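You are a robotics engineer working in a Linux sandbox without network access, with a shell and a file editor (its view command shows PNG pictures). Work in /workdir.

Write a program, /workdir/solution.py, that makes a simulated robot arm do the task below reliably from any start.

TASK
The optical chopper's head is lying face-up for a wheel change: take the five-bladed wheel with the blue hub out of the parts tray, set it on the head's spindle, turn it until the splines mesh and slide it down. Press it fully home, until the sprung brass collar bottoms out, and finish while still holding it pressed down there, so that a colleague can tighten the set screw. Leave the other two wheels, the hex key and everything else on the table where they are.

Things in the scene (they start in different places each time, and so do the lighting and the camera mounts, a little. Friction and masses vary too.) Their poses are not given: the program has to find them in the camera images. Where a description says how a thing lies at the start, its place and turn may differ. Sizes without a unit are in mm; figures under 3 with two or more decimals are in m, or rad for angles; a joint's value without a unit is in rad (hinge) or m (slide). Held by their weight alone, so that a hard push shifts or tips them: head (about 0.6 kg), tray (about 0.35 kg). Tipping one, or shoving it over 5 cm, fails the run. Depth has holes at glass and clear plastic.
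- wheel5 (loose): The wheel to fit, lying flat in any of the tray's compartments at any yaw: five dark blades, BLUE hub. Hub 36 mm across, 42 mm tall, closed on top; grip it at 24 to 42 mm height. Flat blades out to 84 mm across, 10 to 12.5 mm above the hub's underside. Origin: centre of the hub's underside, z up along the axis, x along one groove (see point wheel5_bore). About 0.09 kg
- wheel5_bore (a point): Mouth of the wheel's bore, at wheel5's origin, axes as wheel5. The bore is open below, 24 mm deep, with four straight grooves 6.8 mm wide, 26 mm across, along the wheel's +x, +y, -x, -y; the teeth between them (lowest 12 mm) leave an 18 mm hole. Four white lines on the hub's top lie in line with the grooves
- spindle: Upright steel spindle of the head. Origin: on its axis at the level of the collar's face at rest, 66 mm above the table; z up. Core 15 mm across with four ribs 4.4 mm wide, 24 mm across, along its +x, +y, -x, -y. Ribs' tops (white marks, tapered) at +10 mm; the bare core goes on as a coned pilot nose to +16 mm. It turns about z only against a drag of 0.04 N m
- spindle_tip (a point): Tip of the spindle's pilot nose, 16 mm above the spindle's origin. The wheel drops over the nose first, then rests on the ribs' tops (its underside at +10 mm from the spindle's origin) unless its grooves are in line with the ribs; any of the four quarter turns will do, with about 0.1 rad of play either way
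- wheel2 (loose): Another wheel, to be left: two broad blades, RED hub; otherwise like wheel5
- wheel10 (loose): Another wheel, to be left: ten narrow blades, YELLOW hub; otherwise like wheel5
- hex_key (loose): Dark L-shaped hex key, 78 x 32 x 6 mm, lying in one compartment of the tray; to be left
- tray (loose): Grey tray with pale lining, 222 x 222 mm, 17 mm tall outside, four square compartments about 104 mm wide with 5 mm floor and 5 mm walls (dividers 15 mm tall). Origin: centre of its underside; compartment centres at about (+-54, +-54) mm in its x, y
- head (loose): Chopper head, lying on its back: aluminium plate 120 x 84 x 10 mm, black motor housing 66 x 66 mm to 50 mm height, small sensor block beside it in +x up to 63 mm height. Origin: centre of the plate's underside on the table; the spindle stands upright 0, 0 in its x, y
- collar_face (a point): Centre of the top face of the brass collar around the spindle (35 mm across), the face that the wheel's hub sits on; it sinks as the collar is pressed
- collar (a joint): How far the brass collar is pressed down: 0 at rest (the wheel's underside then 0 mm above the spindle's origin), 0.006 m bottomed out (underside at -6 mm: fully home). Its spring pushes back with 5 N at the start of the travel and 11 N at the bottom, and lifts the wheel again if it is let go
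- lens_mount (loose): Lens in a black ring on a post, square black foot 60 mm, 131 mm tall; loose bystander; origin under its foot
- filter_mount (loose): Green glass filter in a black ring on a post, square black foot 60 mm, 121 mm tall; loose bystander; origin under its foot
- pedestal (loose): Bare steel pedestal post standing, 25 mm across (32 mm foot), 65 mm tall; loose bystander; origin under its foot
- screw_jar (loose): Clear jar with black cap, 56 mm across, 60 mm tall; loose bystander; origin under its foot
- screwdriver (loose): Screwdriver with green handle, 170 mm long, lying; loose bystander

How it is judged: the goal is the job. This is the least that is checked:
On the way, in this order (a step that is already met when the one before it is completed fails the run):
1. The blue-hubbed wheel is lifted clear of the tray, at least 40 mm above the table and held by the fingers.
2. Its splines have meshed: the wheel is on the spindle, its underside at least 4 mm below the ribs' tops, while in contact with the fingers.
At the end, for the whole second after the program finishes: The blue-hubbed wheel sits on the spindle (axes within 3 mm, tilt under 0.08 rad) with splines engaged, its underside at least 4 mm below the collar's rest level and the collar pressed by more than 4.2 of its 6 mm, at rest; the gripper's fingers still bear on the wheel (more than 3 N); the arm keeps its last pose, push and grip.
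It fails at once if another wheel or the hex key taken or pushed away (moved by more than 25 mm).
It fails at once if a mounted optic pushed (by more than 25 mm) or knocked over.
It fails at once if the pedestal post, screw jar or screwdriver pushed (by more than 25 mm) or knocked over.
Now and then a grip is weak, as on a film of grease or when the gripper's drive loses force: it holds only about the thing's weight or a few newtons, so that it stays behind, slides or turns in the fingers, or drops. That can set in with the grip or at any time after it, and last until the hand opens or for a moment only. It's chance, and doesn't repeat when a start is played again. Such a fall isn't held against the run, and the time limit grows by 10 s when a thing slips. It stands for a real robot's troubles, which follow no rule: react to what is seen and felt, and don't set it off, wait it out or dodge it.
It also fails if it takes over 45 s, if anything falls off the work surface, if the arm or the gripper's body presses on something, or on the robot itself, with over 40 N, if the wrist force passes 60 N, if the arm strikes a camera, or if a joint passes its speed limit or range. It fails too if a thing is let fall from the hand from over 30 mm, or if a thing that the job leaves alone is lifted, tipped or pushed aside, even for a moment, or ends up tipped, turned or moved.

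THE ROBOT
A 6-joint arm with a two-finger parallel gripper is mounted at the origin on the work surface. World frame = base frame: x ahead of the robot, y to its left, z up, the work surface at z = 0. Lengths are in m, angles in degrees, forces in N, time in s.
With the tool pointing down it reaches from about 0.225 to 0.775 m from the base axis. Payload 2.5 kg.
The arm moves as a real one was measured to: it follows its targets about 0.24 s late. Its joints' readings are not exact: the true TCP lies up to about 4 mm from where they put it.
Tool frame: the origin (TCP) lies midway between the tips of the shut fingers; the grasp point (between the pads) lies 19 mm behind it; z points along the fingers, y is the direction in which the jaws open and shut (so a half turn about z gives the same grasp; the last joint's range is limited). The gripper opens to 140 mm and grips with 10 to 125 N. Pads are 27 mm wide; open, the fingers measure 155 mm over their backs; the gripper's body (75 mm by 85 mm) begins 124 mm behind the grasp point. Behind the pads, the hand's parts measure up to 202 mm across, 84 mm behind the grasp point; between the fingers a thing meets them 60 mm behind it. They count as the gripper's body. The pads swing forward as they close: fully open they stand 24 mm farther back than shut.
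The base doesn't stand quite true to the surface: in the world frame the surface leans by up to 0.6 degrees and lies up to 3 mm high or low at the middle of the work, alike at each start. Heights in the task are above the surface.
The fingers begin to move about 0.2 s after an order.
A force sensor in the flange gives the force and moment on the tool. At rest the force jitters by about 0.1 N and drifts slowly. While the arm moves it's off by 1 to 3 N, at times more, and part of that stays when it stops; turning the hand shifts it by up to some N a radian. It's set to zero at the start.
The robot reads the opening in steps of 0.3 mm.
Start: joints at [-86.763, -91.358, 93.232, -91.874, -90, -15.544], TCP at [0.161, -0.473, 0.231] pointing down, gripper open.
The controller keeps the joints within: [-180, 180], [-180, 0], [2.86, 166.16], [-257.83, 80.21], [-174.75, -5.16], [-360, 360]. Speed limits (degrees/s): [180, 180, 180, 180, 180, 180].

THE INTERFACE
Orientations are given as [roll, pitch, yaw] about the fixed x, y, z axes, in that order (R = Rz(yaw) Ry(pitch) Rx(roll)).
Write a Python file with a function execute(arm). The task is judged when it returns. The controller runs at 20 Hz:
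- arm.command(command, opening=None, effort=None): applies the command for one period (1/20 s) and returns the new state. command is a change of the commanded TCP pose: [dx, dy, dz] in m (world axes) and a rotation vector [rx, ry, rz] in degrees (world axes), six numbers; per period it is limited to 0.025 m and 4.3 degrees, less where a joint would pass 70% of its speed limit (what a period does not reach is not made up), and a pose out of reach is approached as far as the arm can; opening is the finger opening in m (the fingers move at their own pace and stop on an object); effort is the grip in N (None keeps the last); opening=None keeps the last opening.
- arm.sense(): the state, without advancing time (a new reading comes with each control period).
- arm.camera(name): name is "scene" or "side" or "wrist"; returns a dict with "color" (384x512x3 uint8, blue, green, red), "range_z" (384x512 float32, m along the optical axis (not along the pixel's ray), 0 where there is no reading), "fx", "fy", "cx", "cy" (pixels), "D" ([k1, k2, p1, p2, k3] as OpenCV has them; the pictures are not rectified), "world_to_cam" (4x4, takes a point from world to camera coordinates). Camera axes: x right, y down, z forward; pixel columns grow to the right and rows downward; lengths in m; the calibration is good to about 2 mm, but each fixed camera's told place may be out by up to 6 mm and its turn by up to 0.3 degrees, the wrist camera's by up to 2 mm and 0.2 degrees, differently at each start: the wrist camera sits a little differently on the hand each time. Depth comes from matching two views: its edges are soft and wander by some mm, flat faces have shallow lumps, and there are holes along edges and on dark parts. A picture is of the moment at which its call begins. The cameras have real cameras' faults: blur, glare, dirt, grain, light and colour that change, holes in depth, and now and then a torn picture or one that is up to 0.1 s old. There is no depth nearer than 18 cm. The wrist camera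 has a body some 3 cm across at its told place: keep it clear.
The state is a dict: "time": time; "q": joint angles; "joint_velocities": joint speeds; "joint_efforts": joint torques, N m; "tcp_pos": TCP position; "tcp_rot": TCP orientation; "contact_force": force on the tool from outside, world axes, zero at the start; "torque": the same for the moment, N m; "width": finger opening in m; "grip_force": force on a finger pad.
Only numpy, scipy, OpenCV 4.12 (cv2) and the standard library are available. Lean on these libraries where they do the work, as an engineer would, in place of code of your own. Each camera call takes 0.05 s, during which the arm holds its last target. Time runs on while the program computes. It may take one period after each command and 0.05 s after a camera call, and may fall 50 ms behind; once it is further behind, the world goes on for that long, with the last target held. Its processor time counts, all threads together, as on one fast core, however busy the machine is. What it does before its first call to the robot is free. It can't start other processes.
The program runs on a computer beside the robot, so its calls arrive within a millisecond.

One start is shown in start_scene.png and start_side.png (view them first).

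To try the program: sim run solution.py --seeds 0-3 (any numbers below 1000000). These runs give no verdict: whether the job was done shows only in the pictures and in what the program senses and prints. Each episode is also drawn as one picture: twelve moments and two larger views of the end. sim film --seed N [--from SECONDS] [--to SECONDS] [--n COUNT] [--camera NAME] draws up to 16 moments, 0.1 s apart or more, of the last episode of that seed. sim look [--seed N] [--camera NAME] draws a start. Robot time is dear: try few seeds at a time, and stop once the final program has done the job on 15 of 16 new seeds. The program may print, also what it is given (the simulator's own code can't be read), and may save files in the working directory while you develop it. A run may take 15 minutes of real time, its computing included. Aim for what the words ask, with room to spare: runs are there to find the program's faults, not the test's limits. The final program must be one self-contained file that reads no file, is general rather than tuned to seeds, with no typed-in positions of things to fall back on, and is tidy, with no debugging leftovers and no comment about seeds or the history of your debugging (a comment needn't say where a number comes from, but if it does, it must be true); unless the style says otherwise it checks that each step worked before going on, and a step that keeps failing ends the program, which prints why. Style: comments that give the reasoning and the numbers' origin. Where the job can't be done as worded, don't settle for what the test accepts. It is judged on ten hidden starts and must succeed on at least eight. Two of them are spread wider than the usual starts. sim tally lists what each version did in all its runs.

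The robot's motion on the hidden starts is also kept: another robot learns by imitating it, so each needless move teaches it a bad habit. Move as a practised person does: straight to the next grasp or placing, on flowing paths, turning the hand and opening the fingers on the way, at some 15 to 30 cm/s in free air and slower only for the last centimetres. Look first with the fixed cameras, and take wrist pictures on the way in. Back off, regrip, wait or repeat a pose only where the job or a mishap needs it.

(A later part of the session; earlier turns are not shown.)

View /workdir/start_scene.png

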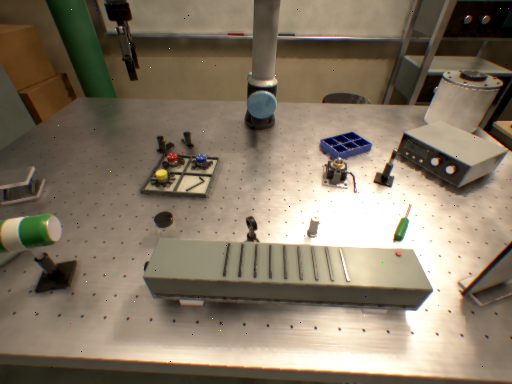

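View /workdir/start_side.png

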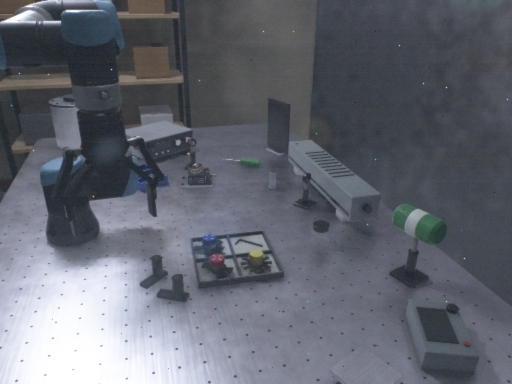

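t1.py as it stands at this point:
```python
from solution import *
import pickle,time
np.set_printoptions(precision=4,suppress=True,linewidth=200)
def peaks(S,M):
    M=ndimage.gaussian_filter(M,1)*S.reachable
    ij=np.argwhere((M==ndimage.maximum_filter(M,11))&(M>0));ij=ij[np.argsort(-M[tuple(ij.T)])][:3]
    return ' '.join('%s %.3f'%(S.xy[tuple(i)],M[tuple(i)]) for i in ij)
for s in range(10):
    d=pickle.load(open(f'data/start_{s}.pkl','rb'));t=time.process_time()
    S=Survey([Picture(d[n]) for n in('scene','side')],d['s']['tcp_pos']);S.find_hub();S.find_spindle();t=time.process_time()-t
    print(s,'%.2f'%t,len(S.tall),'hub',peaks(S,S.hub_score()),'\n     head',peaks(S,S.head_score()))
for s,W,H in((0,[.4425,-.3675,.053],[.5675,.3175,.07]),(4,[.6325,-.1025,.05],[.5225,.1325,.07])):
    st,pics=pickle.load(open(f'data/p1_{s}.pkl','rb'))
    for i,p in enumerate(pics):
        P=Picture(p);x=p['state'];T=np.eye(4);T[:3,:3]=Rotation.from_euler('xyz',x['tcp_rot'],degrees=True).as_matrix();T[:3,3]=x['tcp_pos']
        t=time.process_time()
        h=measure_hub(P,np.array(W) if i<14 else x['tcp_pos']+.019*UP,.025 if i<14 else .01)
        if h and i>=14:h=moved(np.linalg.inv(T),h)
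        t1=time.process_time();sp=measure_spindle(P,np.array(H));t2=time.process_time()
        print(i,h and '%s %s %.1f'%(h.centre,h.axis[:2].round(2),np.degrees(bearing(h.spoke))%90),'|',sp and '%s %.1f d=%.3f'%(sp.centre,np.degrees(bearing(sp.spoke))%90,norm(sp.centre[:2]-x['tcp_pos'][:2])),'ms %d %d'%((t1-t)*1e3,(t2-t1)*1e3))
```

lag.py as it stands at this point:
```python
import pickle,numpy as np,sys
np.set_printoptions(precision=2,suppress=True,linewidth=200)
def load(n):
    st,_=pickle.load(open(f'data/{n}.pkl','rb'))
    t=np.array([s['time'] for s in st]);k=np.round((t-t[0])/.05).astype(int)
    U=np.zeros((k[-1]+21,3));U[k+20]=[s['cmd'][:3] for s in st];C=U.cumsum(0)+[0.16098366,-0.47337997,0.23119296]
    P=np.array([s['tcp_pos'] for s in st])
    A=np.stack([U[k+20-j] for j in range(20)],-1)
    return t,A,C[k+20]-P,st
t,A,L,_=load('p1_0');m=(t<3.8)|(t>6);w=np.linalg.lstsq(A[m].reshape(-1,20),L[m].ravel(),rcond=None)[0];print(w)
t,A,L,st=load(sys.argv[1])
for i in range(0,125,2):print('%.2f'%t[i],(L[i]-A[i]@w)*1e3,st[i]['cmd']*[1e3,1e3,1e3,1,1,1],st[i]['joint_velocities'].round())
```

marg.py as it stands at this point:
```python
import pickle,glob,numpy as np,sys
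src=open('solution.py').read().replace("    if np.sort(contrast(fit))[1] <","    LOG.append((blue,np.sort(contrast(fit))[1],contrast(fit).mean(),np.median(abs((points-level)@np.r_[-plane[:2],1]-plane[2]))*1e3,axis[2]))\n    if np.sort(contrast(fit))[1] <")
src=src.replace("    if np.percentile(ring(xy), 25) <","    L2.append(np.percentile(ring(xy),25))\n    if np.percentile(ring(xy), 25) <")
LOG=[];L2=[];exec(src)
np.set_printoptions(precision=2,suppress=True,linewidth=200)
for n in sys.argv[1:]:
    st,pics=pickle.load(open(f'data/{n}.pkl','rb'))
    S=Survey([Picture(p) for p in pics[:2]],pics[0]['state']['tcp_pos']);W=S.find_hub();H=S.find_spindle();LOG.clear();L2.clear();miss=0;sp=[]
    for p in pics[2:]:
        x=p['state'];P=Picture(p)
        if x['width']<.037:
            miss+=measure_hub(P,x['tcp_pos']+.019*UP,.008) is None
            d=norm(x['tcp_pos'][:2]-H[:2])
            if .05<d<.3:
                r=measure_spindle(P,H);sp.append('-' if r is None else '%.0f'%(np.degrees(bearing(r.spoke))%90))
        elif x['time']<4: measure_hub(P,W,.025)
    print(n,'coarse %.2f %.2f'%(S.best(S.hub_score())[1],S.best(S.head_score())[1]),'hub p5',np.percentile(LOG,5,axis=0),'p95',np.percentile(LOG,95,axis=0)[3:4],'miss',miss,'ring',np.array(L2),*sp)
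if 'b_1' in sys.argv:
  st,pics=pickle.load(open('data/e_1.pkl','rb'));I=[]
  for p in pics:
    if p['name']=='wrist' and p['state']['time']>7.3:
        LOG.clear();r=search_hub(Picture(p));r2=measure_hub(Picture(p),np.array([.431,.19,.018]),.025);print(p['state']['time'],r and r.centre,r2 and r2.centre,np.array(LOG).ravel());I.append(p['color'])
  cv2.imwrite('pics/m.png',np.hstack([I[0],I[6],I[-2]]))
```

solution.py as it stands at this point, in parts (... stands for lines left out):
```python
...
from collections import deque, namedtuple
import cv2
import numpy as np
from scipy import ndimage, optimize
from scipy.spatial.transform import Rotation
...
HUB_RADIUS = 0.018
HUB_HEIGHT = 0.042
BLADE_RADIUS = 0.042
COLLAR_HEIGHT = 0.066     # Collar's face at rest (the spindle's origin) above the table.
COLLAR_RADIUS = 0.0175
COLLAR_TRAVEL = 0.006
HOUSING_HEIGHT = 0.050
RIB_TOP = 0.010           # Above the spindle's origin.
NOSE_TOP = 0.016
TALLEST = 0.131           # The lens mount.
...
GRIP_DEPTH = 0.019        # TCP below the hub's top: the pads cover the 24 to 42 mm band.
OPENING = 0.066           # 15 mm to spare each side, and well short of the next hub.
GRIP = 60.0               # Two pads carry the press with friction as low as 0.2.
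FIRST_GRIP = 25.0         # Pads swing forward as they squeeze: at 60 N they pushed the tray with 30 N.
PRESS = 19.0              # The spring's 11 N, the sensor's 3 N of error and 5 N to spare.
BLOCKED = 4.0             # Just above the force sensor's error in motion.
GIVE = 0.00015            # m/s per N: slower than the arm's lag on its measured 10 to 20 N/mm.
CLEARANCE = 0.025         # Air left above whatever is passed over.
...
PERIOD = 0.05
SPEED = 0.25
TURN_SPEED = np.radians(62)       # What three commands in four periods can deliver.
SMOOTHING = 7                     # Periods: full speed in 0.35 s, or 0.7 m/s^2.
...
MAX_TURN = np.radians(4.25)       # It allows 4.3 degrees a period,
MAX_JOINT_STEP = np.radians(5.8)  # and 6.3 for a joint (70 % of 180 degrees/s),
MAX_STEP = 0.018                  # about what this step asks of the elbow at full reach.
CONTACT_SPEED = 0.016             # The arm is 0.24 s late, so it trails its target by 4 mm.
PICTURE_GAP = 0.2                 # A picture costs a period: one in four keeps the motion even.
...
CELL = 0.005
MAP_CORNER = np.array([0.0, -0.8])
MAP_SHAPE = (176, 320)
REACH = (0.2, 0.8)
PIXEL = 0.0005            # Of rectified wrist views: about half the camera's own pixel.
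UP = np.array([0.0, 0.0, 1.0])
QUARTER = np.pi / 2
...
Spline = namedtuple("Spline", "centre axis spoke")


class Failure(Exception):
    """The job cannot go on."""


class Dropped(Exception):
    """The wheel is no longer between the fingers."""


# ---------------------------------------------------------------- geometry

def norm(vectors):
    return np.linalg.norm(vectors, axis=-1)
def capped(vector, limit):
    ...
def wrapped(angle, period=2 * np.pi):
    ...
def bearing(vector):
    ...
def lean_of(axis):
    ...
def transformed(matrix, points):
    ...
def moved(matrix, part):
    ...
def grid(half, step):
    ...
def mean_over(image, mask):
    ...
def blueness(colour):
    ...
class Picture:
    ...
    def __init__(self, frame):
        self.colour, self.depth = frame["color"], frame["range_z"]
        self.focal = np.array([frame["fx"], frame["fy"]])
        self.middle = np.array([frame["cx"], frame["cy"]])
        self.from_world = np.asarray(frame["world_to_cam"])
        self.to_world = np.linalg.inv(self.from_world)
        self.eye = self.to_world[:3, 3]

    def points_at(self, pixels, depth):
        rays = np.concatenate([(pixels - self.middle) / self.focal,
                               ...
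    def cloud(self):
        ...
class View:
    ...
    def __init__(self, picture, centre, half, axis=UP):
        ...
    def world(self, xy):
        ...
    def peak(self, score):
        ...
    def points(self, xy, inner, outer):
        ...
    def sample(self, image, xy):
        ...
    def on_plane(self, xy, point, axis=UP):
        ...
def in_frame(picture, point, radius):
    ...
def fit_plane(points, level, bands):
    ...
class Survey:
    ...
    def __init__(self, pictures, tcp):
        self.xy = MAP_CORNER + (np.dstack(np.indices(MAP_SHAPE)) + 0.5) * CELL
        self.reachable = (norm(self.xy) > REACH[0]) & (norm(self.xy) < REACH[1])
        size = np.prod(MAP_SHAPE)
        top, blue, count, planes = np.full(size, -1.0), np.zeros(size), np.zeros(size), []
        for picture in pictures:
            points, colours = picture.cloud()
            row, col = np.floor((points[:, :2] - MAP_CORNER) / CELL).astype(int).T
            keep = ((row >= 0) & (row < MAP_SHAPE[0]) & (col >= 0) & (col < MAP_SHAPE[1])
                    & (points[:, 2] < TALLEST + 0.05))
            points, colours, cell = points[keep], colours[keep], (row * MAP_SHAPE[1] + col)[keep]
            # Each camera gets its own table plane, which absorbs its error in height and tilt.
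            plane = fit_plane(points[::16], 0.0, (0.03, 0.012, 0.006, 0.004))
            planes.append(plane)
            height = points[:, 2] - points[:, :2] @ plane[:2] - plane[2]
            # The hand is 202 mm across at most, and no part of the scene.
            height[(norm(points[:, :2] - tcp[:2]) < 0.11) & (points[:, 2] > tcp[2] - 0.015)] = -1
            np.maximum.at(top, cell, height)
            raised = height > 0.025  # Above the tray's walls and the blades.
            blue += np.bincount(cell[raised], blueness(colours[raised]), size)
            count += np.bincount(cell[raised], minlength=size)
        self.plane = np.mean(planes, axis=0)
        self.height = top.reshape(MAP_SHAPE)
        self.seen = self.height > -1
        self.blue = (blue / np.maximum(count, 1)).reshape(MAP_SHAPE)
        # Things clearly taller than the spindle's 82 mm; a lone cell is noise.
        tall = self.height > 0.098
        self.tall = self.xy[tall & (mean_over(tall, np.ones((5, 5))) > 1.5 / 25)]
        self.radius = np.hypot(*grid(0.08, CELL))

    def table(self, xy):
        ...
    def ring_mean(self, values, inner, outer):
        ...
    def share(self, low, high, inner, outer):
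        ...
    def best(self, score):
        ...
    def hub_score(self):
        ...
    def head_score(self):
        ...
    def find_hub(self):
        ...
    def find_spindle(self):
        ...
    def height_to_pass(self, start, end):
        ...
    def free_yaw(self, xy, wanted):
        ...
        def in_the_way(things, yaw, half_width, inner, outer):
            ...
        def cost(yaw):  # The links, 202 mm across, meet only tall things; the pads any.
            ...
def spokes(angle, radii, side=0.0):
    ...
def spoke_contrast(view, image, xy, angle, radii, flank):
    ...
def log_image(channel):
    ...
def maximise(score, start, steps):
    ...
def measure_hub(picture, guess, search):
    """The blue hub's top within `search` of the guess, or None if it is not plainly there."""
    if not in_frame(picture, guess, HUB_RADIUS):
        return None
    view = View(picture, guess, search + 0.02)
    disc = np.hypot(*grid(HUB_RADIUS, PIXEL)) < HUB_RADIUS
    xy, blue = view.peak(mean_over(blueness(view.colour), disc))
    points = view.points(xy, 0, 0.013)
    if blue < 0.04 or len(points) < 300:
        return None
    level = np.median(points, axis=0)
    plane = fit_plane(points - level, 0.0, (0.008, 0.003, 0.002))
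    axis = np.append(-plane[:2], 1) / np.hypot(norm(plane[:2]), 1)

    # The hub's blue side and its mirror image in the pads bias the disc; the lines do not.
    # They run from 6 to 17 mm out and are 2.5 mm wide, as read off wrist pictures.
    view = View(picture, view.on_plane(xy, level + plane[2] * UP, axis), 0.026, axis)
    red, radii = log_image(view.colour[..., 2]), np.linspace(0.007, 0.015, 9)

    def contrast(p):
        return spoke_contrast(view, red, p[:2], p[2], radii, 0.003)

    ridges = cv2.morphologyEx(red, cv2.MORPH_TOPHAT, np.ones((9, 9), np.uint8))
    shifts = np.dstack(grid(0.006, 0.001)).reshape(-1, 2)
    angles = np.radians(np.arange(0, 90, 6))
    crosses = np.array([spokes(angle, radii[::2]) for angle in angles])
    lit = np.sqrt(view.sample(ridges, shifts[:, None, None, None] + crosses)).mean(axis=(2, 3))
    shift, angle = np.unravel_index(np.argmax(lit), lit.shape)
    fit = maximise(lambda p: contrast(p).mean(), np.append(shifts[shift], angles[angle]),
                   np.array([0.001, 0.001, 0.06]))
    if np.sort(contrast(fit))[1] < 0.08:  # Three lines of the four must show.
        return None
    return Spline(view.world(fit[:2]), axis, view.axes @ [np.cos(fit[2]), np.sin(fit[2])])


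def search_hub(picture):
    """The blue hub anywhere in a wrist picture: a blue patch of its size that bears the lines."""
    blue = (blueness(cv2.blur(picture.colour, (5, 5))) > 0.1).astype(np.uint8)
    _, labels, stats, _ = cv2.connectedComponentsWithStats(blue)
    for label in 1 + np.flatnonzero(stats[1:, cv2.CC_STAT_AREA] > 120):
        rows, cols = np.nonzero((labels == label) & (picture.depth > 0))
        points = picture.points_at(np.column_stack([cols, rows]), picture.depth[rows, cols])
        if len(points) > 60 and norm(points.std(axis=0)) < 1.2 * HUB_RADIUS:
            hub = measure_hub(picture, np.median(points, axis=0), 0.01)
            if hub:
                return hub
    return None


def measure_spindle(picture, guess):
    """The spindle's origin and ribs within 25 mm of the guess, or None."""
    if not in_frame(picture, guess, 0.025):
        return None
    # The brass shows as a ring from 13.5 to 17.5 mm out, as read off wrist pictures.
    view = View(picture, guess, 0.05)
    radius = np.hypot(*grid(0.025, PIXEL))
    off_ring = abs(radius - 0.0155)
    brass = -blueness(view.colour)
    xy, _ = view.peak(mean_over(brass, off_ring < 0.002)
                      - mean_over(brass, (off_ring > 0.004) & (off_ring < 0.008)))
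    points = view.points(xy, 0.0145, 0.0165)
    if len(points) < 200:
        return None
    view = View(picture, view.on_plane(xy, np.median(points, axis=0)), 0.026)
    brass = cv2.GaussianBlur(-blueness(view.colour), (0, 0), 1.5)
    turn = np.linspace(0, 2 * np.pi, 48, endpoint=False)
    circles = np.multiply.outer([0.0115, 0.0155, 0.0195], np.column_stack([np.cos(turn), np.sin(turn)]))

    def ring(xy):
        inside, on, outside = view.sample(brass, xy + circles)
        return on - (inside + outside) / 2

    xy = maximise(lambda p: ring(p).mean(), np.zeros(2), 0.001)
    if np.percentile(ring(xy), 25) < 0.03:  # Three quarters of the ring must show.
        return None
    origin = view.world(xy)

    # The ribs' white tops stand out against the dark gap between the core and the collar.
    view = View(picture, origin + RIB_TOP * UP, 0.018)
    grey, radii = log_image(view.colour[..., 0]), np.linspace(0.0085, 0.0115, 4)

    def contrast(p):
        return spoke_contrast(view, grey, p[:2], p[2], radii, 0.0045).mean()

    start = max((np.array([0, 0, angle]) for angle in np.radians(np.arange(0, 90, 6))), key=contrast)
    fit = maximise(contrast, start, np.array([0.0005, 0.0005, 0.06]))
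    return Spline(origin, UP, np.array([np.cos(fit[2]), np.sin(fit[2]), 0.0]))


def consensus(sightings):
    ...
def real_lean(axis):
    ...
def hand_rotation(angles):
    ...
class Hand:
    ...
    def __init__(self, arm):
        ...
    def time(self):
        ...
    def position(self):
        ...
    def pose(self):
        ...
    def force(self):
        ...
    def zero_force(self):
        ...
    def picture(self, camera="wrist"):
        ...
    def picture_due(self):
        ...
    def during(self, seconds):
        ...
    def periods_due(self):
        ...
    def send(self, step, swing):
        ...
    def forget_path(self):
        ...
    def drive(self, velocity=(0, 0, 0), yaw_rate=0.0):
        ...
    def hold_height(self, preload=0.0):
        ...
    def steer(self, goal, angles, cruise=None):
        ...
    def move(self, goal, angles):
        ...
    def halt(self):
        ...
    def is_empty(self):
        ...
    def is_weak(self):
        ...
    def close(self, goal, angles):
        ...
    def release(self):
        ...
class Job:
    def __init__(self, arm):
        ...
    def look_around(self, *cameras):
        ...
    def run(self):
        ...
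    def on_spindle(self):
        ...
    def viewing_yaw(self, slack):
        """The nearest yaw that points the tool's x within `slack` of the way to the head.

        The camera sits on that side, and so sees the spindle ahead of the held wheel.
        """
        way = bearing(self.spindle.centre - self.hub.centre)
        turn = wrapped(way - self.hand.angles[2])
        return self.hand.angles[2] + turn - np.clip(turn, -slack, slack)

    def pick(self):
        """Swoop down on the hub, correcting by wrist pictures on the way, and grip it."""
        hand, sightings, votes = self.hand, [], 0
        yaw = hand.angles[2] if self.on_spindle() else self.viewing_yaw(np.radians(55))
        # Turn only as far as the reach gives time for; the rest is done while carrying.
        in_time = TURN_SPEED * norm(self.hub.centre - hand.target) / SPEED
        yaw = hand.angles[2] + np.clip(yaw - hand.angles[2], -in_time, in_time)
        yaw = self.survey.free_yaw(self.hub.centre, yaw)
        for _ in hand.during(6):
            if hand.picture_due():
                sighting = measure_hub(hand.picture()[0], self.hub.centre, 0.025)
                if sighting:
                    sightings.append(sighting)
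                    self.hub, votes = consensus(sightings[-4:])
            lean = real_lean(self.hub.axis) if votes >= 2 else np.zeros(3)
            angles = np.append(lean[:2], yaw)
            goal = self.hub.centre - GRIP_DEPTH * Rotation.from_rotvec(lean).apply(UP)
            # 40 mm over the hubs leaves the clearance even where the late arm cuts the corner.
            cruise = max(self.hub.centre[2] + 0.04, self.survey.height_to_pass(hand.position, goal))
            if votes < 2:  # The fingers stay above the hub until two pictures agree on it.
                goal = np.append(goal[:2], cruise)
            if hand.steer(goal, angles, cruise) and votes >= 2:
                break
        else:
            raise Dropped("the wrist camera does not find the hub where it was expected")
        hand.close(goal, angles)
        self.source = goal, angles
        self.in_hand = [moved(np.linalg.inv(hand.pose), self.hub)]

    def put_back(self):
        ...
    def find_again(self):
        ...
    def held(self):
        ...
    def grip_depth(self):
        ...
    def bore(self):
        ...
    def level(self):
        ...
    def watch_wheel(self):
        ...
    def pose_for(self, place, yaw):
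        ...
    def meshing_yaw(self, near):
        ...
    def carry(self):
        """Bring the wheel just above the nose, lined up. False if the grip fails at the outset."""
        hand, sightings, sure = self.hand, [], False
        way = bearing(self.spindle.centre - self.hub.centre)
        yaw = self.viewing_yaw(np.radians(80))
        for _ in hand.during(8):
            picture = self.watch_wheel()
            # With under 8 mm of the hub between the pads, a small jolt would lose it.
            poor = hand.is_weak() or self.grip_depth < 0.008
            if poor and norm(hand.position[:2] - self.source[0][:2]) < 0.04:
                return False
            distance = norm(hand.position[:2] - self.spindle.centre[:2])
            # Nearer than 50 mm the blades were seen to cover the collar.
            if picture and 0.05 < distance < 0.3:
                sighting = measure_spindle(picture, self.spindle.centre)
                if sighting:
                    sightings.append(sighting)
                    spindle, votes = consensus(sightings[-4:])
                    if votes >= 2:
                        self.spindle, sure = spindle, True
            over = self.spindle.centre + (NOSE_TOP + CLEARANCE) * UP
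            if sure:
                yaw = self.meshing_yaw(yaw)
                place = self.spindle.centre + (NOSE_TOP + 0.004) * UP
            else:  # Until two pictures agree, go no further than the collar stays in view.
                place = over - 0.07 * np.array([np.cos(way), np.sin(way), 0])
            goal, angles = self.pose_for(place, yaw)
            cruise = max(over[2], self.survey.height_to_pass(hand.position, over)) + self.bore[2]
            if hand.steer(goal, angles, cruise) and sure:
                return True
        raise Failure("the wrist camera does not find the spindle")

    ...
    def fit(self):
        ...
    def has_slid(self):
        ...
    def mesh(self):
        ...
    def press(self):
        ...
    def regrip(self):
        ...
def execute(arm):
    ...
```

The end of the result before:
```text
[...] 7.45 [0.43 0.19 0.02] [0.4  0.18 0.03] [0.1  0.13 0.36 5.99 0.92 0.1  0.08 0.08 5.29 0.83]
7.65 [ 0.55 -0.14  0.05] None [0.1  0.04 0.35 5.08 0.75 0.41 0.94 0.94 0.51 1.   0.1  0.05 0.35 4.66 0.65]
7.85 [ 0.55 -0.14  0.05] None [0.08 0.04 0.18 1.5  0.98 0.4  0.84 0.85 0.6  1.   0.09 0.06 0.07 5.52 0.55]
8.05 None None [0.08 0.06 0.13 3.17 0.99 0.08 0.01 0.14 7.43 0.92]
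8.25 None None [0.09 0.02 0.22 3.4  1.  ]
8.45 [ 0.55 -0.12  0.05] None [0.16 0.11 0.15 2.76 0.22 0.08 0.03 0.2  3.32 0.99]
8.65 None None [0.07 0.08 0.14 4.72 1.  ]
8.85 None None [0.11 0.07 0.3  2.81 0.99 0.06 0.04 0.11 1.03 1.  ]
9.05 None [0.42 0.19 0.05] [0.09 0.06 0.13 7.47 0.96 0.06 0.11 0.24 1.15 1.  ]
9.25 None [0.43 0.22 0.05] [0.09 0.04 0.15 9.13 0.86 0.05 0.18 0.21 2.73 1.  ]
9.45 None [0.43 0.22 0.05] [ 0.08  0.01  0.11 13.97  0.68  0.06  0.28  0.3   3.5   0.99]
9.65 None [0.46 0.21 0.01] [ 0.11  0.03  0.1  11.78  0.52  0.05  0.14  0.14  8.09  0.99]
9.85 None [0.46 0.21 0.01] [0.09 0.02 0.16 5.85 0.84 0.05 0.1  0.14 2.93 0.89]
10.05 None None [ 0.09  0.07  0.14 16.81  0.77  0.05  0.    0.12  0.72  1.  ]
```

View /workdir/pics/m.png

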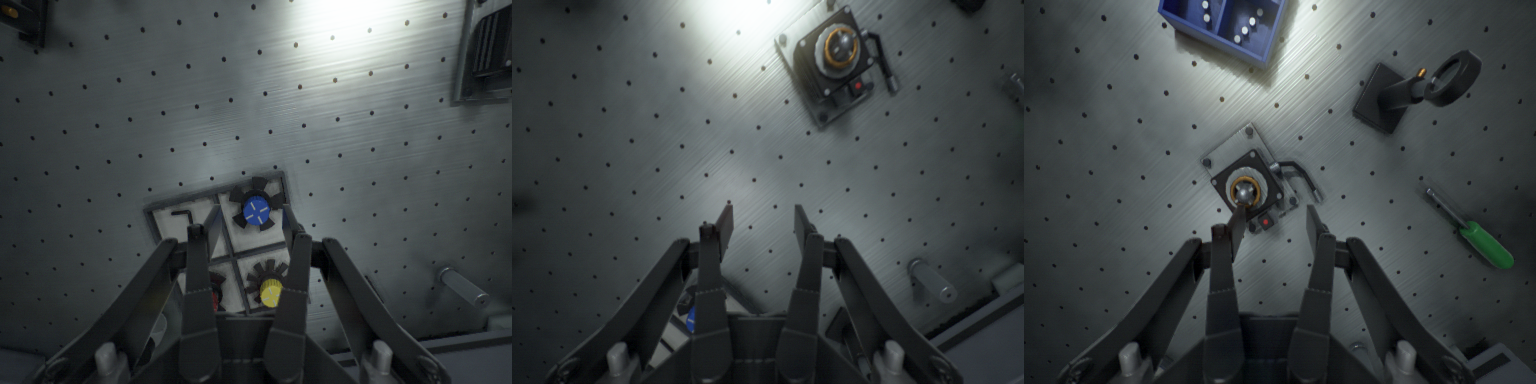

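```bash
cd /workdir; python3 - <<'E'
s=open('solution.py').read()
def R(a,b):
    global s
    assert s.count(a)==1,a
    s=s.replace(a,b)
R("turn = wrapped(way - self.hand.angles[2])","turn = way - self.hand.angles[2]  # Not wrapped: the camera swings round the outer side.")
R('''        self.eye = self.to_world[:3, 3]
''','''        self.eye = self.to_world[:3, 3]
        # The grey table fills most of a picture, and so shows how blue a cool light makes things.
        self.blue_cast = max(0.0, np.median(blueness(self.colour[::8, ::8])))
''')
R('''    if blue < 0.04 or len(points) < 300:
        return None
''','''    # Limits are set well below what true hubs gave: blueness 0.2 or more, a top flat to 1.3 mm,
    # and a line contrast of 0.16 to 0.9.
    if blue < picture.blue_cast + 0.07 or len(points) < 300:
        return None
''')
R('''np.hypot(norm(plane[:2]), 1)
''','''np.hypot(norm(plane[:2]), 1)
    level[2] += plane[2]
    if np.median(abs((points - level) @ axis)) > 0.0022 or axis[2] < np.cos(np.radians(40)):
        return None
''')
R("level + plane[2] * UP, axis)","level, axis)")
R("Limits are set well below what true hubs gave","The limits leave room around what true hubs gave")
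R("[1] < 0.08:","[1] < 0.1:")
R("(5, 5))) > 0.1)","(5, 5))) > picture.blue_cast + 0.1)")
R('''        for _ in hand.during(6):
''','''        regripping = norm(self.hub.centre[:2] - hand.target[:2]) < 0.004
        hand.zero_force()
        for _ in hand.during(6):
            if hand.force[2] > 3 * BLOCKED:
                hand.hold_height(-0.015)
                raise Dropped("the fingers met something on the way down")
''')
R("goal = np.append(goal[:2], cruise)","goal = hand.target if regripping else np.append(goal[:2], cruise)")
R("# The fingers stay above the hub until two pictures agree on it.","# The fingers go no lower until two pictures agree on the hub.")
R('"""The wheel is no longer between the fingers."""','"""The wheel is not between the fingers, and has to be looked for."""')
open('solution.py','w').write(s)
E
cat > stress.py <<'E'
from solution import *
import pickle
rng=np.random.default_rng(0)
def f(p,g,veil,sig,bl):
    c=p['color'].astype('f4')
    if bl:c=cv2.GaussianBlur(c,(0,0),bl)
    return Picture(dict(p,color=(c*g+veil+rng.normal(0,sig,c.shape)).clip(0,255).astype('u1')))
for n in 'b_0 b_1 b_3 b_4 d_6'.split():
    st,pics=pickle.load(open(f'data/{n}.pkl','rb'))
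    S=Survey([Picture(p) for p in pics[:2]],pics[0]['state']['tcp_pos']);W=S.find_hub();H=S.find_spindle()
    for name,a in dict(plain=(1,0,0,0),dark=(.35,0,4,0),bright=(2,20,2,0),veil=(.5,110,3,0),warm=(np.array([.75,1,1.2]),0,3,0),cool=(np.array([1.2,1,.75]),0,3,0),blur=(1,0,6,1.3)).items():
        S2=Survey([f(p,*a) for p in pics[:2]],pics[0]['state']['tcp_pos']);w=S2.find_hub();o=['','',[]]
        for p in pics[2:]:
            x=p['state'];d=norm(x['tcp_pos'][:2]-H[:2])
            if x['width']<.037 and .05<d<.22:
                P=f(p,*a);o[1]+='-' if measure_hub(P,x['tcp_pos']+.019*UP,.008) is None else '+'
                r=measure_spindle(P,H);o[2].append('-' if r is None else '%.0f'%(np.degrees(bearing(r.spoke))%90))
            elif x['width']>.06 and x['time']<4 and x['tcp_pos'][2]<.16:o[0]+='-' if measure_hub(f(p,*a),W,.025) is None else '+'
        print(n,name,None if w is None else '%.0fmm'%(1e3*norm(w-W)),o[0],o[1],*o[2])
st,pics=pickle.load(open('data/e_1.pkl','rb'))
print([(r.centre.round(2).tolist() if (r:=search_hub(Picture(p))) else None, measure_hub(Picture(p),np.array([.431,.19,.018]),.025) is not None) for p in pics if p['state']['time']>7.3])
E
OMP_NUM_THREADS=1 python3 stress.py
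```

```text
b_0 plain 0mm +++++ +++ 60 60 60
b_0 dark 0mm +++++ +++ 60 60 60
b_0 bright 0mm +++++ +++ - - -
b_0 veil 0mm +++++ +++ 60 60 60
b_0 warm 0mm +++++ +++ 60 61 61
b_0 cool 0mm +++++ +++ 60 60 60
b_0 blur 5mm +++++ +++ 61 61 62
b_1 plain 0mm +++++++ +++ 87 87 87
b_1 dark 0mm +++++++ +++ 87 86 0
b_1 bright 5mm +++++++ +++ - - 87
b_1 veil 0mm ++++++- --- 88 87 87
b_1 warm 5mm +++++++ +++ 88 87 87
b_1 cool 0mm +++++++ +++ 87 87 87
b_1 blur 0mm +++++++ +++ 90 86 84
b_3 plain 0mm +++++ +++ 63 64 64
b_3 dark 5mm +++++ +++ 63 63 63
b_3 bright 5mm +++++ +++ 63 63 64
b_3 veil 5mm +++++ +++ 63 64 64
b_3 warm 10mm ++-++ +++ 63 64 63
b_3 cool 0mm +++++ +++ 63 64 64
b_3 blur 0mm +++++ +++ 64 64 65
b_4 plain 0mm --++++++ ++++ 69 64 69 65
b_4 dark 5mm --++++++ ++++ 69 67 69 66
b_4 bright 0mm --++++++ ++++ 69 64 69 65
b_4 veil 7mm --++---- ---- - 62 70 65
b_4 warm None --++++++ ++++ 69 67 70 66
b_4 cool 0mm --++++++ ++++ 70 65 69 66
b_4 blur 0mm --++++++ ++++ 71 66 71 68
d_6 plain 0mm -++++++ +++ 43 42 43
d_6 dark 0mm -++++++ +++ 44 43 39
d_6 bright 0mm -++++++ +++ 43 42 -
d_6 veil 0mm -+----- --- 43 42 -
d_6 warm None -++++-+ +++ 43 42 43
d_6 cool 0mm -++++++ +++ 42 42 43
d_6 blur 0mm -++++++ +++ 43 41 42
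[([0.55, -0.14, 0.05], False), ([0.55, -0.14, 0.05], False), ([0.55, -0.14, 0.05], False), (None, False), (None, False), (None, False), (None, False), (None, False), (None, False), (None, False), (None, False), (None, False), (None, False), (None, False)]
```

```bash
cd /workdir; python3 - <<'E'
s=open('solution.py').read()
def R(a,b):
    global s
    assert s.count(a)==1,a
    s=s.replace(a,b)
R('''and so shows how blue a cool light makes things.
        self.blue_cast = max(0.0, np.median(blueness(self.colour[::8, ::8])))''','''and so shows the light's own colour.
        self.cast = np.median(blueness(self.colour[::8, ::8]))''')
R("picture.blue_cast + 0.07","max(picture.cast + 0.07, 0.03)")
R("picture.blue_cast + 0.1","max(picture.cast, 0) + 0.1")
R("blueness(colours[raised]), size)","blueness(colours[raised]) - picture.cast, size)")
R("    if np.percentile(ring(xy), 25) < 0.03:  # Three quarters of the ring must show.\n","    if np.percentile(ring(xy), 40) < 0.03:  # Most of the ring must show; glare may bleach the rest.\n")
R('''            if hand.steer(goal, angles, cruise) and sure:
                return True
''','''            if hand.steer(goal, angles, cruise):
                if sure:
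                    return True
                # Swing the camera on round the wheel, out of the glare or shadow.
                yaw = min(yaw + np.radians(40), way + np.radians(60))
''')
open('solution.py','w').write(s)
E
OMP_NUM_THREADS=1 python3 stress.py | grep -E 'bright|warm|None|cool'; OMP_NUM_THREADS=1 python3 t1.py | grep -E 'hub|^3[5-9] '; sed -n '/^class Hand/,$p' solution.py; awk 'length>100' solution.py; python3 -m pyflakes solution.py
```

```text
b_0 bright 0mm +++++ +++ - - -
b_0 warm 0mm +++++ +++ 60 61 61
b_0 cool 0mm +++++ +++ 60 60 60
b_1 bright 5mm +++++++ +++ - - 87
b_1 warm 0mm +++++++ +++ 88 87 87
b_1 cool 0mm +++++++ +++ 87 87 87
b_3 bright 0mm +++++ +++ 63 63 64
b_3 warm 0mm +++++ +++ 63 64 63
b_3 cool 0mm +++++ +++ 63 64 64
b_4 bright 0mm --++++++ ++++ 69 64 69 65
b_4 warm 0mm --++++++ ++++ 69 67 70 66
b_4 cool 0mm --++++++ ++++ 70 65 69 66
d_6 bright 0mm -++++++ +++ 43 42 42
d_6 warm 0mm -++++++ +++ 43 42 43
d_6 cool 0mm -++++++ +++ 42 42 43
[([0.55, -0.14, 0.05], False), ([0.55, -0.14, 0.05], False), ([0.55, -0.14, 0.05], False), (None, False), (None, False), (None, False), (None, False), (None, False), (None, False), (None, False), (None, False), (None, False), (None, False), (None, False)]
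0 0.20 3069 hub [ 0.4425 -0.3625] 0.195 [0.6975 0.1675] 0.009 [0.4575 0.4775] 0.001 
1 0.20 2859 hub [ 0.5675 -0.1375] 0.233 [0.7275 0.1725] 0.011 [ 0.2725 -0.3975] 0.005 
2 0.18 3091 hub [ 0.5425 -0.2225] 0.132 [0.7325 0.1775] 0.002 [ 0.2675 -0.3975] 0.001 
3 0.19 2758 hub [ 0.4125 -0.2125] 0.181 [ 0.6925 -0.2625] 0.001 [ 0.2625 -0.4025] 0.000 
4 0.19 3061 hub [ 0.6275 -0.1075] 0.122 [ 0.7475 -0.2825] 0.003 [ 0.2575 -0.4025] 0.000 
5 0.20 3020 hub [ 0.5775 -0.0425] 0.209 [0.7375 0.2275] 0.010 [0.4825 0.4775] 0.001 
6 0.18 2788 hub [ 0.6525 -0.1875] 0.185 [0.7025 0.2125] 0.017 [ 0.2425 -0.2975] 0.003 
7 0.19 3067 hub [ 0.4425 -0.2475] 0.200 [ 0.2675 -0.3975] 0.001 [0.7325 0.0225] 0.001 
8 0.19 3039 hub [ 0.6025 -0.0825] 0.201 [ 0.7325 -0.2425] 0.014 [0.7175 0.1625] 0.009 
9 0.18 3248 hub [ 0.6375 -0.1225] 0.209 [0.7275 0.1925] 0.014 [ 0.2625 -0.4025] 0.001 
35 [-0.0018  0.0008 -0.0144] [0.02 0.  ] 46.7 | [0.5657 0.3167 0.0625] 60.0 d=0.067 ms 18 26
36 [-0.0018  0.0008 -0.0143] [0. 0.] 46.8 | [0.5658 0.3168 0.0627] 60.9 d=0.047 ms 17 26
37 [-0.0018  0.0008 -0.0143] [ 0.01 -0.  ] 46.7 | [0.5654 0.3175 0.0688] 66.6 d=0.024 ms 18 27
38 [-0.0018  0.0008 -0.0143] [0.   0.01] 46.8 | None ms 18 19
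39 [-0.0018  0.0008 -0.0144] [ 0.01 -0.01] 46.7 | None ms 17 21
35 [-0.0002  0.0004 -0.0115] [ 0.01 -0.01] 78.5 | [0.5237 0.1353 0.0621] 65.9 d=0.072 ms 21 35
36 [-0.0001  0.0004 -0.0116] [ 0.02 -0.01] 78.4 | [0.5235 0.1354 0.0625] 65.3 d=0.051 ms 32 39
37 [-0.0001  0.0004 -0.0116] [ 0.02 -0.  ] 78.5 | [0.5232 0.1356 0.0635] 57.9 d=0.029 ms 25 33
38 [-0.0001  0.0004 -0.0115] [ 0.01 -0.02] 78.4 | None ms 20 20
39 [-0.0001  0.0004 -0.0116] [ 0. -0.] 78.5 | None ms 19 23
class Hand:
    """Keeps the commanded pose and steers it smoothly to goals that may change on the way."""

    def __init__(self, arm):
        self.arm = arm
        self.state = arm.sense()
        self.target = self.position.copy()
        self.angles = np.array([0.0, 0.0, np.radians(self.state["tcp_rot"][2])])
        self.forget_path()
        self.opening, self.effort = OPENING, GRIP
        self.commanded_at = self.pictured_at = self.firm_at = self.time
        self.forces, self.force_zero = [np.zeros(3)], np.zeros(3)

    @property
    def time(self):
        return self.state["time"]

    @property
    def position(self):
        return np.asarray(self.state["tcp_pos"])

    @property
    def pose(self):
        pose = np.eye(4)
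        pose[:3, :3] = Rotation.from_euler("xyz", self.state["tcp_rot"], degrees=True).as_matrix()
        pose[:3, 3] = self.position
        return pose

    @property
    def force(self):
        return self.forces[-1] - self.force_zero

    def zero_force(self):
        """The sensor's offset shifts with every move and turn: take it anew before contact."""
        self.force_zero = np.median(self.forces[-5:], axis=0)

    def picture(self, camera="wrist"):
        """A picture, and the tool's pose when it was taken."""
        self.state = self.arm.sense()
        self.pictured_at, pose = self.time, self.pose
        return Picture(self.arm.camera(camera)), pose

    def picture_due(self):
        return self.time - self.pictured_at > PICTURE_GAP - PERIOD / 2

    def during(self, seconds):
        """Loop for at most this long."""
        end = self.time + seconds
        while self.time < end:
            yield

    def periods_due(self):
        """Periods that the next command stands for: two if a picture has just taken one."""
        return 2 if self.arm.sense()["time"] - self.commanded_at > PERIOD / 2 else 1

    def send(self, step, swing):
        """Command as much of a change as the controller is sure to carry out in full."""
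        # The last joint has to undo the base's turn as well as make the hand's own.
        last_joint = swing[2] - (bearing(self.target + step) - bearing(self.target))
        share = 1 / max(1, norm(step) / MAX_STEP, norm(swing) / MAX_TURN,
                        abs(last_joint) / MAX_JOINT_STEP)
        step, angles = share * step, self.angles + share * swing
        turn = (hand_rotation(angles) * hand_rotation(self.angles).inv()).as_rotvec(degrees=True)
        self.state = self.arm.command([*step, *turn], opening=self.opening, effort=self.effort)
        self.target, self.angles, self.commanded_at = self.target + step, angles, self.time
        self.forces.append(np.asarray(self.state["contact_force"]))
        if self.state["grip_force"] > 0.75 * FIRST_GRIP:
            self.firm_at = self.time
        if self.state["grip_force"] > 1:  # The full grip builds up over the arm's lag.
            self.effort = min(GRIP, self.effort + 5)

    def forget_path(self):
        self.trail = deque([np.append(self.target, self.angles)] * SMOOTHING, SMOOTHING)

    def drive(self, velocity=(0, 0, 0), yaw_rate=0.0):
        """Move for a period without smoothing, which would delay the answer to a contact."""
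        elapsed = self.periods_due() * PERIOD
        self.send(np.multiply(velocity, elapsed), yaw_rate * elapsed * UP)
        self.forget_path()

    def hold_height(self, preload=0.0):
        """Stop at the present height, taking back what the late arm has yet to follow."""
        self.send((self.position[2] - preload - self.target[2]) * UP, np.zeros(3))
        self.forget_path()

    def steer(self, goal, angles, cruise=None):
        """One period on the way to a goal; returns whether the commanded pose has arrived.

        A lead point runs up to the cruise height, across, and down on the goal (or straight to it,
        if there is no such height). The hand is sent to the mean of its last places, which rounds
        the corners, ramps the speed and cannot overshoot.
        """
        for _ in range(self.periods_due()):
            lead, lead_angles = np.split(self.trail[-1], 2)
            offset, speed = goal - lead, SPEED
            if cruise is not None and norm(offset[:2]) > 0.004:
                offset[2] = max(cruise, goal[2]) - lead[2]
                if offset[2] > 0.005:  # Straight up, slanting off over the last 50 mm.
                    offset[:2] = capped(offset[:2], offset[2] * max(0.0, 1 - offset[2] / 0.05))
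            elif cruise is not None and offset[2] < 0:
                # The way down outlasts the smoothing, so that its last part is plumb.
                speed = np.clip((cruise - goal[2]) / (1.4 * SMOOTHING * PERIOD), 0.03, SPEED)
            step = capped(offset, SPEED * PERIOD)
            step[2] = max(step[2], -speed * PERIOD)
            swing = capped(angles - lead_angles, TURN_SPEED * PERIOD)
            self.trail.append(np.append(lead + step, lead_angles + swing))
        position, turned = np.split(np.mean(self.trail, axis=0), 2)
        self.send(position - self.target, turned - self.angles)
        return norm(goal - self.target) < 0.0015 and norm(angles - self.angles) < np.radians(1)

    def move(self, goal, angles):
        while not self.steer(goal, angles):
            pass

    def halt(self):
        """Glide to a stop, but end a descent at once."""
        if self.trail[-1][2] < self.position[2] - 0.002:
            self.hold_height()
        self.move(*np.split(self.trail[-1], 2))

    def is_empty(self):
        """On the hub the opening was seen to read 31 to 36 mm, as the pads give."""
        return self.state["width"] < 0.024

    def is_weak(self):
        """The drive has lost its force for longer than the 0.2 s that a passing lapse took."""
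        return self.time - self.firm_at > 0.35

    def close(self, goal, angles):
        """Close the fingers, gently at first, while the arm settles on the goal."""
        self.opening, self.effort = 0.0, FIRST_GRIP
        for _ in self.during(0.8):
            self.steer(goal, angles)
            if self.firm_at == self.time:
                break
        if self.is_empty():
            raise Dropped("the fingers closed on nothing")

    def release(self):
        self.opening = OPENING
        for _ in self.during(1.0):
            self.drive()
            if self.state["width"] > 2 * HUB_RADIUS + 0.006:
                break


# ---------------------------------------------------------------- the job

class Job:
    def __init__(self, arm):
        self.hand = Hand(arm)
        self.in_hand = []   # Sightings of the held hub's top, in the tool frame.
        self.source = None  # The hand's position and angles at the last pick.
        for _ in range(3):  # A torn picture can spoil a look.
            self.survey = self.look_around("scene", "side")
            hub, origin = self.survey.find_hub(), self.survey.find_spindle()
            if hub is not None and origin is not None:
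                break
        else:
            raise Failure("the fixed cameras do not show both the blue hub and the head")
        self.hub = Spline(hub, UP, None)
        self.spindle = Spline(origin, UP, None)

    def look_around(self, *cameras):
        return Survey([self.hand.picture(camera)[0] for camera in cameras], self.hand.position)

    def run(self):
        for _ in range(5):
            try:
                self.pick()
                if self.on_spindle() or self.carry():
                    return self.fit()
                print("The grip is poor: setting the wheel back to grip it anew.")
                self.put_back()
            except Dropped as why:
                print(f"Looking for the wheel again: {why}.")
                self.find_again()
        raise Failure("the wheel could not be kept in the fingers in five tries")

    # ---- taking the wheel

    def on_spindle(self):
        """Whether the wheel, after a fall, lies over the nose."""
        return norm(self.hub.centre[:2] - self.spindle.centre[:2]) < 0.004

    def viewing_yaw(self, slack):
        """The nearest yaw that points the tool's x within `slack` of the way to the head.

        The camera sits on that side, and so sees the spindle ahead of the held wheel.
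        """
        way = bearing(self.spindle.centre - self.hub.centre)
        turn = way - self.hand.angles[2]  # Not wrapped: the camera swings round the outer side.
        return self.hand.angles[2] + turn - np.clip(turn, -slack, slack)

    def pick(self):
        """Swoop down on the hub, correcting by wrist pictures on the way, and grip it."""
        hand, sightings, votes = self.hand, [], 0
        yaw = hand.angles[2] if self.on_spindle() else self.viewing_yaw(np.radians(55))
        # Turn only as far as the reach gives time for; the rest is done while carrying.
        in_time = TURN_SPEED * norm(self.hub.centre - hand.target) / SPEED
        yaw = hand.angles[2] + np.clip(yaw - hand.angles[2], -in_time, in_time)
        yaw = self.survey.free_yaw(self.hub.centre, yaw)
        regripping = norm(self.hub.centre[:2] - hand.target[:2]) < 0.004
        hand.zero_force()
        for _ in hand.during(6):
            if hand.force[2] > 3 * BLOCKED:
                hand.hold_height(-0.015)
                raise Dropped("the fingers met something on the way down")
            if hand.picture_due():
                sighting = measure_hub(hand.picture()[0], self.hub.centre, 0.025)
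                if sighting:
                    sightings.append(sighting)
                    self.hub, votes = consensus(sightings[-4:])
            lean = real_lean(self.hub.axis) if votes >= 2 else np.zeros(3)
            angles = np.append(lean[:2], yaw)
            goal = self.hub.centre - GRIP_DEPTH * Rotation.from_rotvec(lean).apply(UP)
            # 40 mm over the hubs leaves the clearance even where the late arm cuts the corner.
            cruise = max(self.hub.centre[2] + 0.04, self.survey.height_to_pass(hand.position, goal))
            if votes < 2:  # The fingers go no lower until two pictures agree on the hub.
                goal = hand.target if regripping else np.append(goal[:2], cruise)
            if hand.steer(goal, angles, cruise) and votes >= 2:
                break
        else:
            raise Dropped("the wrist camera does not find the hub where it was expected")
        hand.close(goal, angles)
        self.source = goal, angles
        self.in_hand = [moved(np.linalg.inv(hand.pose), self.hub)]

    def put_back(self):
        """Stand the wheel where it came from, allowing for how far it has slid, and let go."""
        hand = self.hand
        place, angles = self.source
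        for _ in hand.during(4):
            self.watch_wheel()
            above = place + (GRIP_DEPTH - self.grip_depth + 0.012) * UP
            if hand.steer(above, angles, above[2] + 0.04):
                break
        hand.zero_force()
        for _ in hand.during(2):  # The last 12 mm by feel; a weak grip slides and feels nothing.
            self.watch_wheel()
            if hand.force[2] > BLOCKED or hand.position[2] < place[2] + 0.001:
                hand.hold_height()
                return hand.release()
            hand.drive(-CONTACT_SPEED * UP)
        raise Failure("the wheel could not be set back down")

    def find_again(self):
        """Stop and look for the lost wheel: under the hand first, then all over the table."""
        hand = self.hand
        hand.opening = OPENING
        hand.halt()
        hand.release()
        for attempt in range(4):
            sighting = search_hub(hand.picture()[0])
            top = sighting.centre if sighting else self.look_around("scene", "side", "wrist").find_hub()
            if top is not None:
                self.hub = Spline(top, UP, None)
                return
            if attempt == 1:  # The hand itself may be hiding it.
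                hand.move(hand.target + 0.1 * UP, hand.angles)
        raise Failure("the wheel is nowhere to be seen with its hub upward")

    # ---- the wheel in the hand

    @property
    def held(self):
        return consensus(self.in_hand[-3:])[0]

    @property
    def grip_depth(self):
        return -self.held.centre[2]

    @property
    def bore(self):
        """The bore's mouth in the tool frame, whose z points down."""
        held = self.held
        return held.centre + HUB_HEIGHT * Rotation.from_rotvec(real_lean(-held.axis)).apply(UP)

    @property
    def level(self):
        """The wheel's underside above the spindle's origin."""
        return transformed(self.hand.pose, self.bore)[2] - self.spindle.centre[2]

    def watch_wheel(self):
        """Check the grip and, when a picture is due, how the wheel sits. Returns that picture."""
        if self.hand.is_empty():
            raise Dropped("it slipped out of the fingers")
        if not self.hand.picture_due():
            return None
        picture, pose = self.hand.picture()
        sighting = measure_hub(picture, transformed(pose, self.held.centre), 0.008)
        if sighting and sighting.centre[2] > pose[2, 3]:  # Below the fingertips it is falling.
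            self.in_hand.append(moved(np.linalg.inv(pose), sighting))
        return picture

    def pose_for(self, place, yaw):
        """The hand's position and angles that hold the wheel upright with its bore at a place."""
        axis = hand_rotation([0, 0, yaw]).apply(self.held.axis)
        angles = np.append(-real_lean(axis)[:2], yaw)
        return place - hand_rotation(angles).apply(self.bore), angles

    def meshing_yaw(self, near):
        """The hand's yaw closest to the given one that lines the grooves up with the ribs."""
        groove = hand_rotation([0, 0, near]).apply(self.held.spoke)
        return near + wrapped(bearing(self.spindle.spoke) - bearing(groove), QUARTER)

    def carry(self):
        """Bring the wheel just above the nose, lined up. False if the grip fails at the outset."""
        hand, sightings, sure = self.hand, [], False
        way = bearing(self.spindle.centre - self.hub.centre)
        yaw = self.viewing_yaw(np.radians(80))
        for _ in hand.during(8):
            picture = self.watch_wheel()
            # With under 8 mm of the hub between the pads, a small jolt would lose it.
            poor = hand.is_weak() or self.grip_depth < 0.008
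            if poor and norm(hand.position[:2] - self.source[0][:2]) < 0.04:
                return False
            distance = norm(hand.position[:2] - self.spindle.centre[:2])
            # Nearer than 50 mm the blades were seen to cover the collar.
            if picture and 0.05 < distance < 0.3:
                sighting = measure_spindle(picture, self.spindle.centre)
                if sighting:
                    sightings.append(sighting)
                    spindle, votes = consensus(sightings[-4:])
                    if votes >= 2:
                        self.spindle, sure = spindle, True
            over = self.spindle.centre + (NOSE_TOP + CLEARANCE) * UP
            if sure:
                yaw = self.meshing_yaw(yaw)
                place = self.spindle.centre + (NOSE_TOP + 0.004) * UP
            else:  # Until two pictures agree, go no further than the collar stays in view.
                place = over - 0.07 * np.array([np.cos(way), np.sin(way), 0])
            goal, angles = self.pose_for(place, yaw)
            cruise = max(over[2], self.survey.height_to_pass(hand.position, over)) + self.bore[2]
            if hand.steer(goal, angles, cruise):
                if sure:
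                    return True
                # Swing the camera on round the wheel, out of the glare or shadow.
                yaw = min(yaw + np.radians(40), way + np.radians(60))
        raise Failure("the wrist camera does not find the spindle")

    # ---- on the spindle

    def fit(self):
        """Mesh the splines and press home; if the wheel will not go on, lift it and aim anew."""
        for _ in range(3):
            if self.mesh() and self.press():
                print(f"Holding the wheel home: underside at {self.level * 1000:.1f} mm, "
                      f"pressed with {self.hand.force[2]:.0f} N.")
                return
            print(f"The wheel stopped at {self.level * 1000:.1f} mm: lifting it to look again.")
            self.hand.move(self.hand.target + (NOSE_TOP + 0.015 - self.level) * UP, self.hand.angles)
            self.carry()
        raise Failure("the wheel would not slide down the spindle in three tries")

    def has_slid(self):
        """The fingers have slid 4 mm down the hub, out of the band where it is to be gripped."""
        return self.grip_depth > GRIP_DEPTH + 0.004

    def mesh(self):
        """Lower the wheel past the ribs' tops, turning it if it comes to rest on them."""
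        hand, resting_since = self.hand, None
        hand.zero_force()
        for _ in hand.during(9):
            self.watch_wheel()
            if self.level < RIB_TOP - 0.005:
                return True
            if self.level > NOSE_TOP + 0.002 and hand.force[2] < BLOCKED:
                hand.zero_force()
            if resting_since is None and (hand.force[2] > BLOCKED or self.has_slid()):
                resting_since = hand.time
                hand.hold_height()
            free = hand.force[2] < 1.5
            if resting_since is None:
                hand.drive(-CONTACT_SPEED * UP)
            elif free and self.level < RIB_TOP - 0.002:  # The ribs' tapers have entered.
                hand.drive(-CONTACT_SPEED / 3 * UP)
            elif self.level > (RIB_TOP + NOSE_TOP) / 2 and hand.time - resting_since > 0.6:
                return False  # It stands on the nose, beside the bore.
            elif self.has_slid() and self.level < RIB_TOP + 0.002:
                self.regrip()
            else:
                # A near miss is likeliest: try 12 degrees back, then a quarter turn and more
                # forward. At 3 N on ribs 10 mm out, friction stays under the spindle's drag.
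                spin = np.radians(-24 if hand.time - resting_since < 0.5 else 24)
                sink = 0.003 if free else GIVE * (3.0 - hand.force[2])
                # Giving way to side forces above the sensor's error lets the nose centre the wheel.
                side = hand.force[:2] - capped(hand.force[:2], 2.0)
                hand.drive([*(GIVE * side), -sink], spin)
        return False

    def press(self):
        """Push until the force is well over the spring's and the wheel is seen to be home."""
        hand, regrips, heights, stopped = self.hand, 0, [], False
        for _ in hand.during(15):
            self.watch_wheel()
            if self.has_slid() or (hand.is_weak() and self.level < 0.002):
                regrips += 1
                if regrips > 3:
                    raise Failure("the wheel keeps sliding in the fingers when it is pressed")
                self.regrip()
                heights, stopped = [], False
            lacking = PRESS - hand.force[2]
            heights = heights + [hand.position[2]] if abs(lacking) < 3 else []
            # At rest under the full force for 0.4 s, which spans two pictures.
            if len(heights) >= 6 and np.ptp(heights[-6:]) < 0.0003:
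                return self.level < -COLLAR_TRAVEL + 0.002
            lead = hand.position[2] - hand.target[2]
            if lacking < 6 and not stopped:  # More than the spring can give: a hard stop.
                stopped = True
                hand.hold_height(min(lead, 0.0015))  # The lead that gives about the full press.
            # Go briskly to where home should be, then let the force have the last word.
            on_the_way = self.level - lead > -COLLAR_TRAVEL and not stopped
            hand.drive(-UP * (CONTACT_SPEED if on_the_way else GIVE * lacking))
        raise Failure("the pressing force does not settle")

    def regrip(self):
        """Grip the wheel anew while the spindle carries it."""
        print("The wheel slides in the fingers: gripping it anew on the spindle.")
        hand = self.hand
        hand.hold_height()
        for _ in hand.during(1.0):  # Ease the spring first, or it would throw the wheel.
            if hand.force[2] < BLOCKED or self.level > -0.001:
                break
            hand.drive(CONTACT_SPEED * UP)
        hand.hold_height()
        hand.release()
        hub = moved(hand.pose, self.held)
        hub = measure_hub(hand.picture()[0], hub.centre, 0.008) or hub
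        goal = np.append(self.spindle.centre[:2], hub.centre[2] - GRIP_DEPTH)
        angles = hand.angles * UP
        hand.move(goal, angles)
        hand.close(goal, angles)
        self.in_hand = [moved(np.linalg.inv(hand.pose), hub)]


def execute(arm):
    try:
        Job(arm).run()
    except (Failure, Dropped) as why:
        print(f"Stopped: {why}.")
FIRST_GRIP = 25.0         # Pads swing forward as they squeeze: at 60 N they pushed the tray with 30 N.
    blue = (blueness(cv2.blur(picture.colour, (5, 5))) > max(picture.cast, 0) + 0.1).astype(np.uint8)
    circles = np.multiply.outer([0.0115, 0.0155, 0.0195], np.column_stack([np.cos(turn), np.sin(turn)]))
    start = max((np.array([0, 0, angle]) for angle in np.radians(np.arange(0, 90, 6))), key=contrast)
            top = sighting.centre if sighting else self.look_around("scene", "side", "wrist").find_hub()
            self.hand.move(self.hand.target + (NOSE_TOP + 0.015 - self.level) * UP, self.hand.angles)
```

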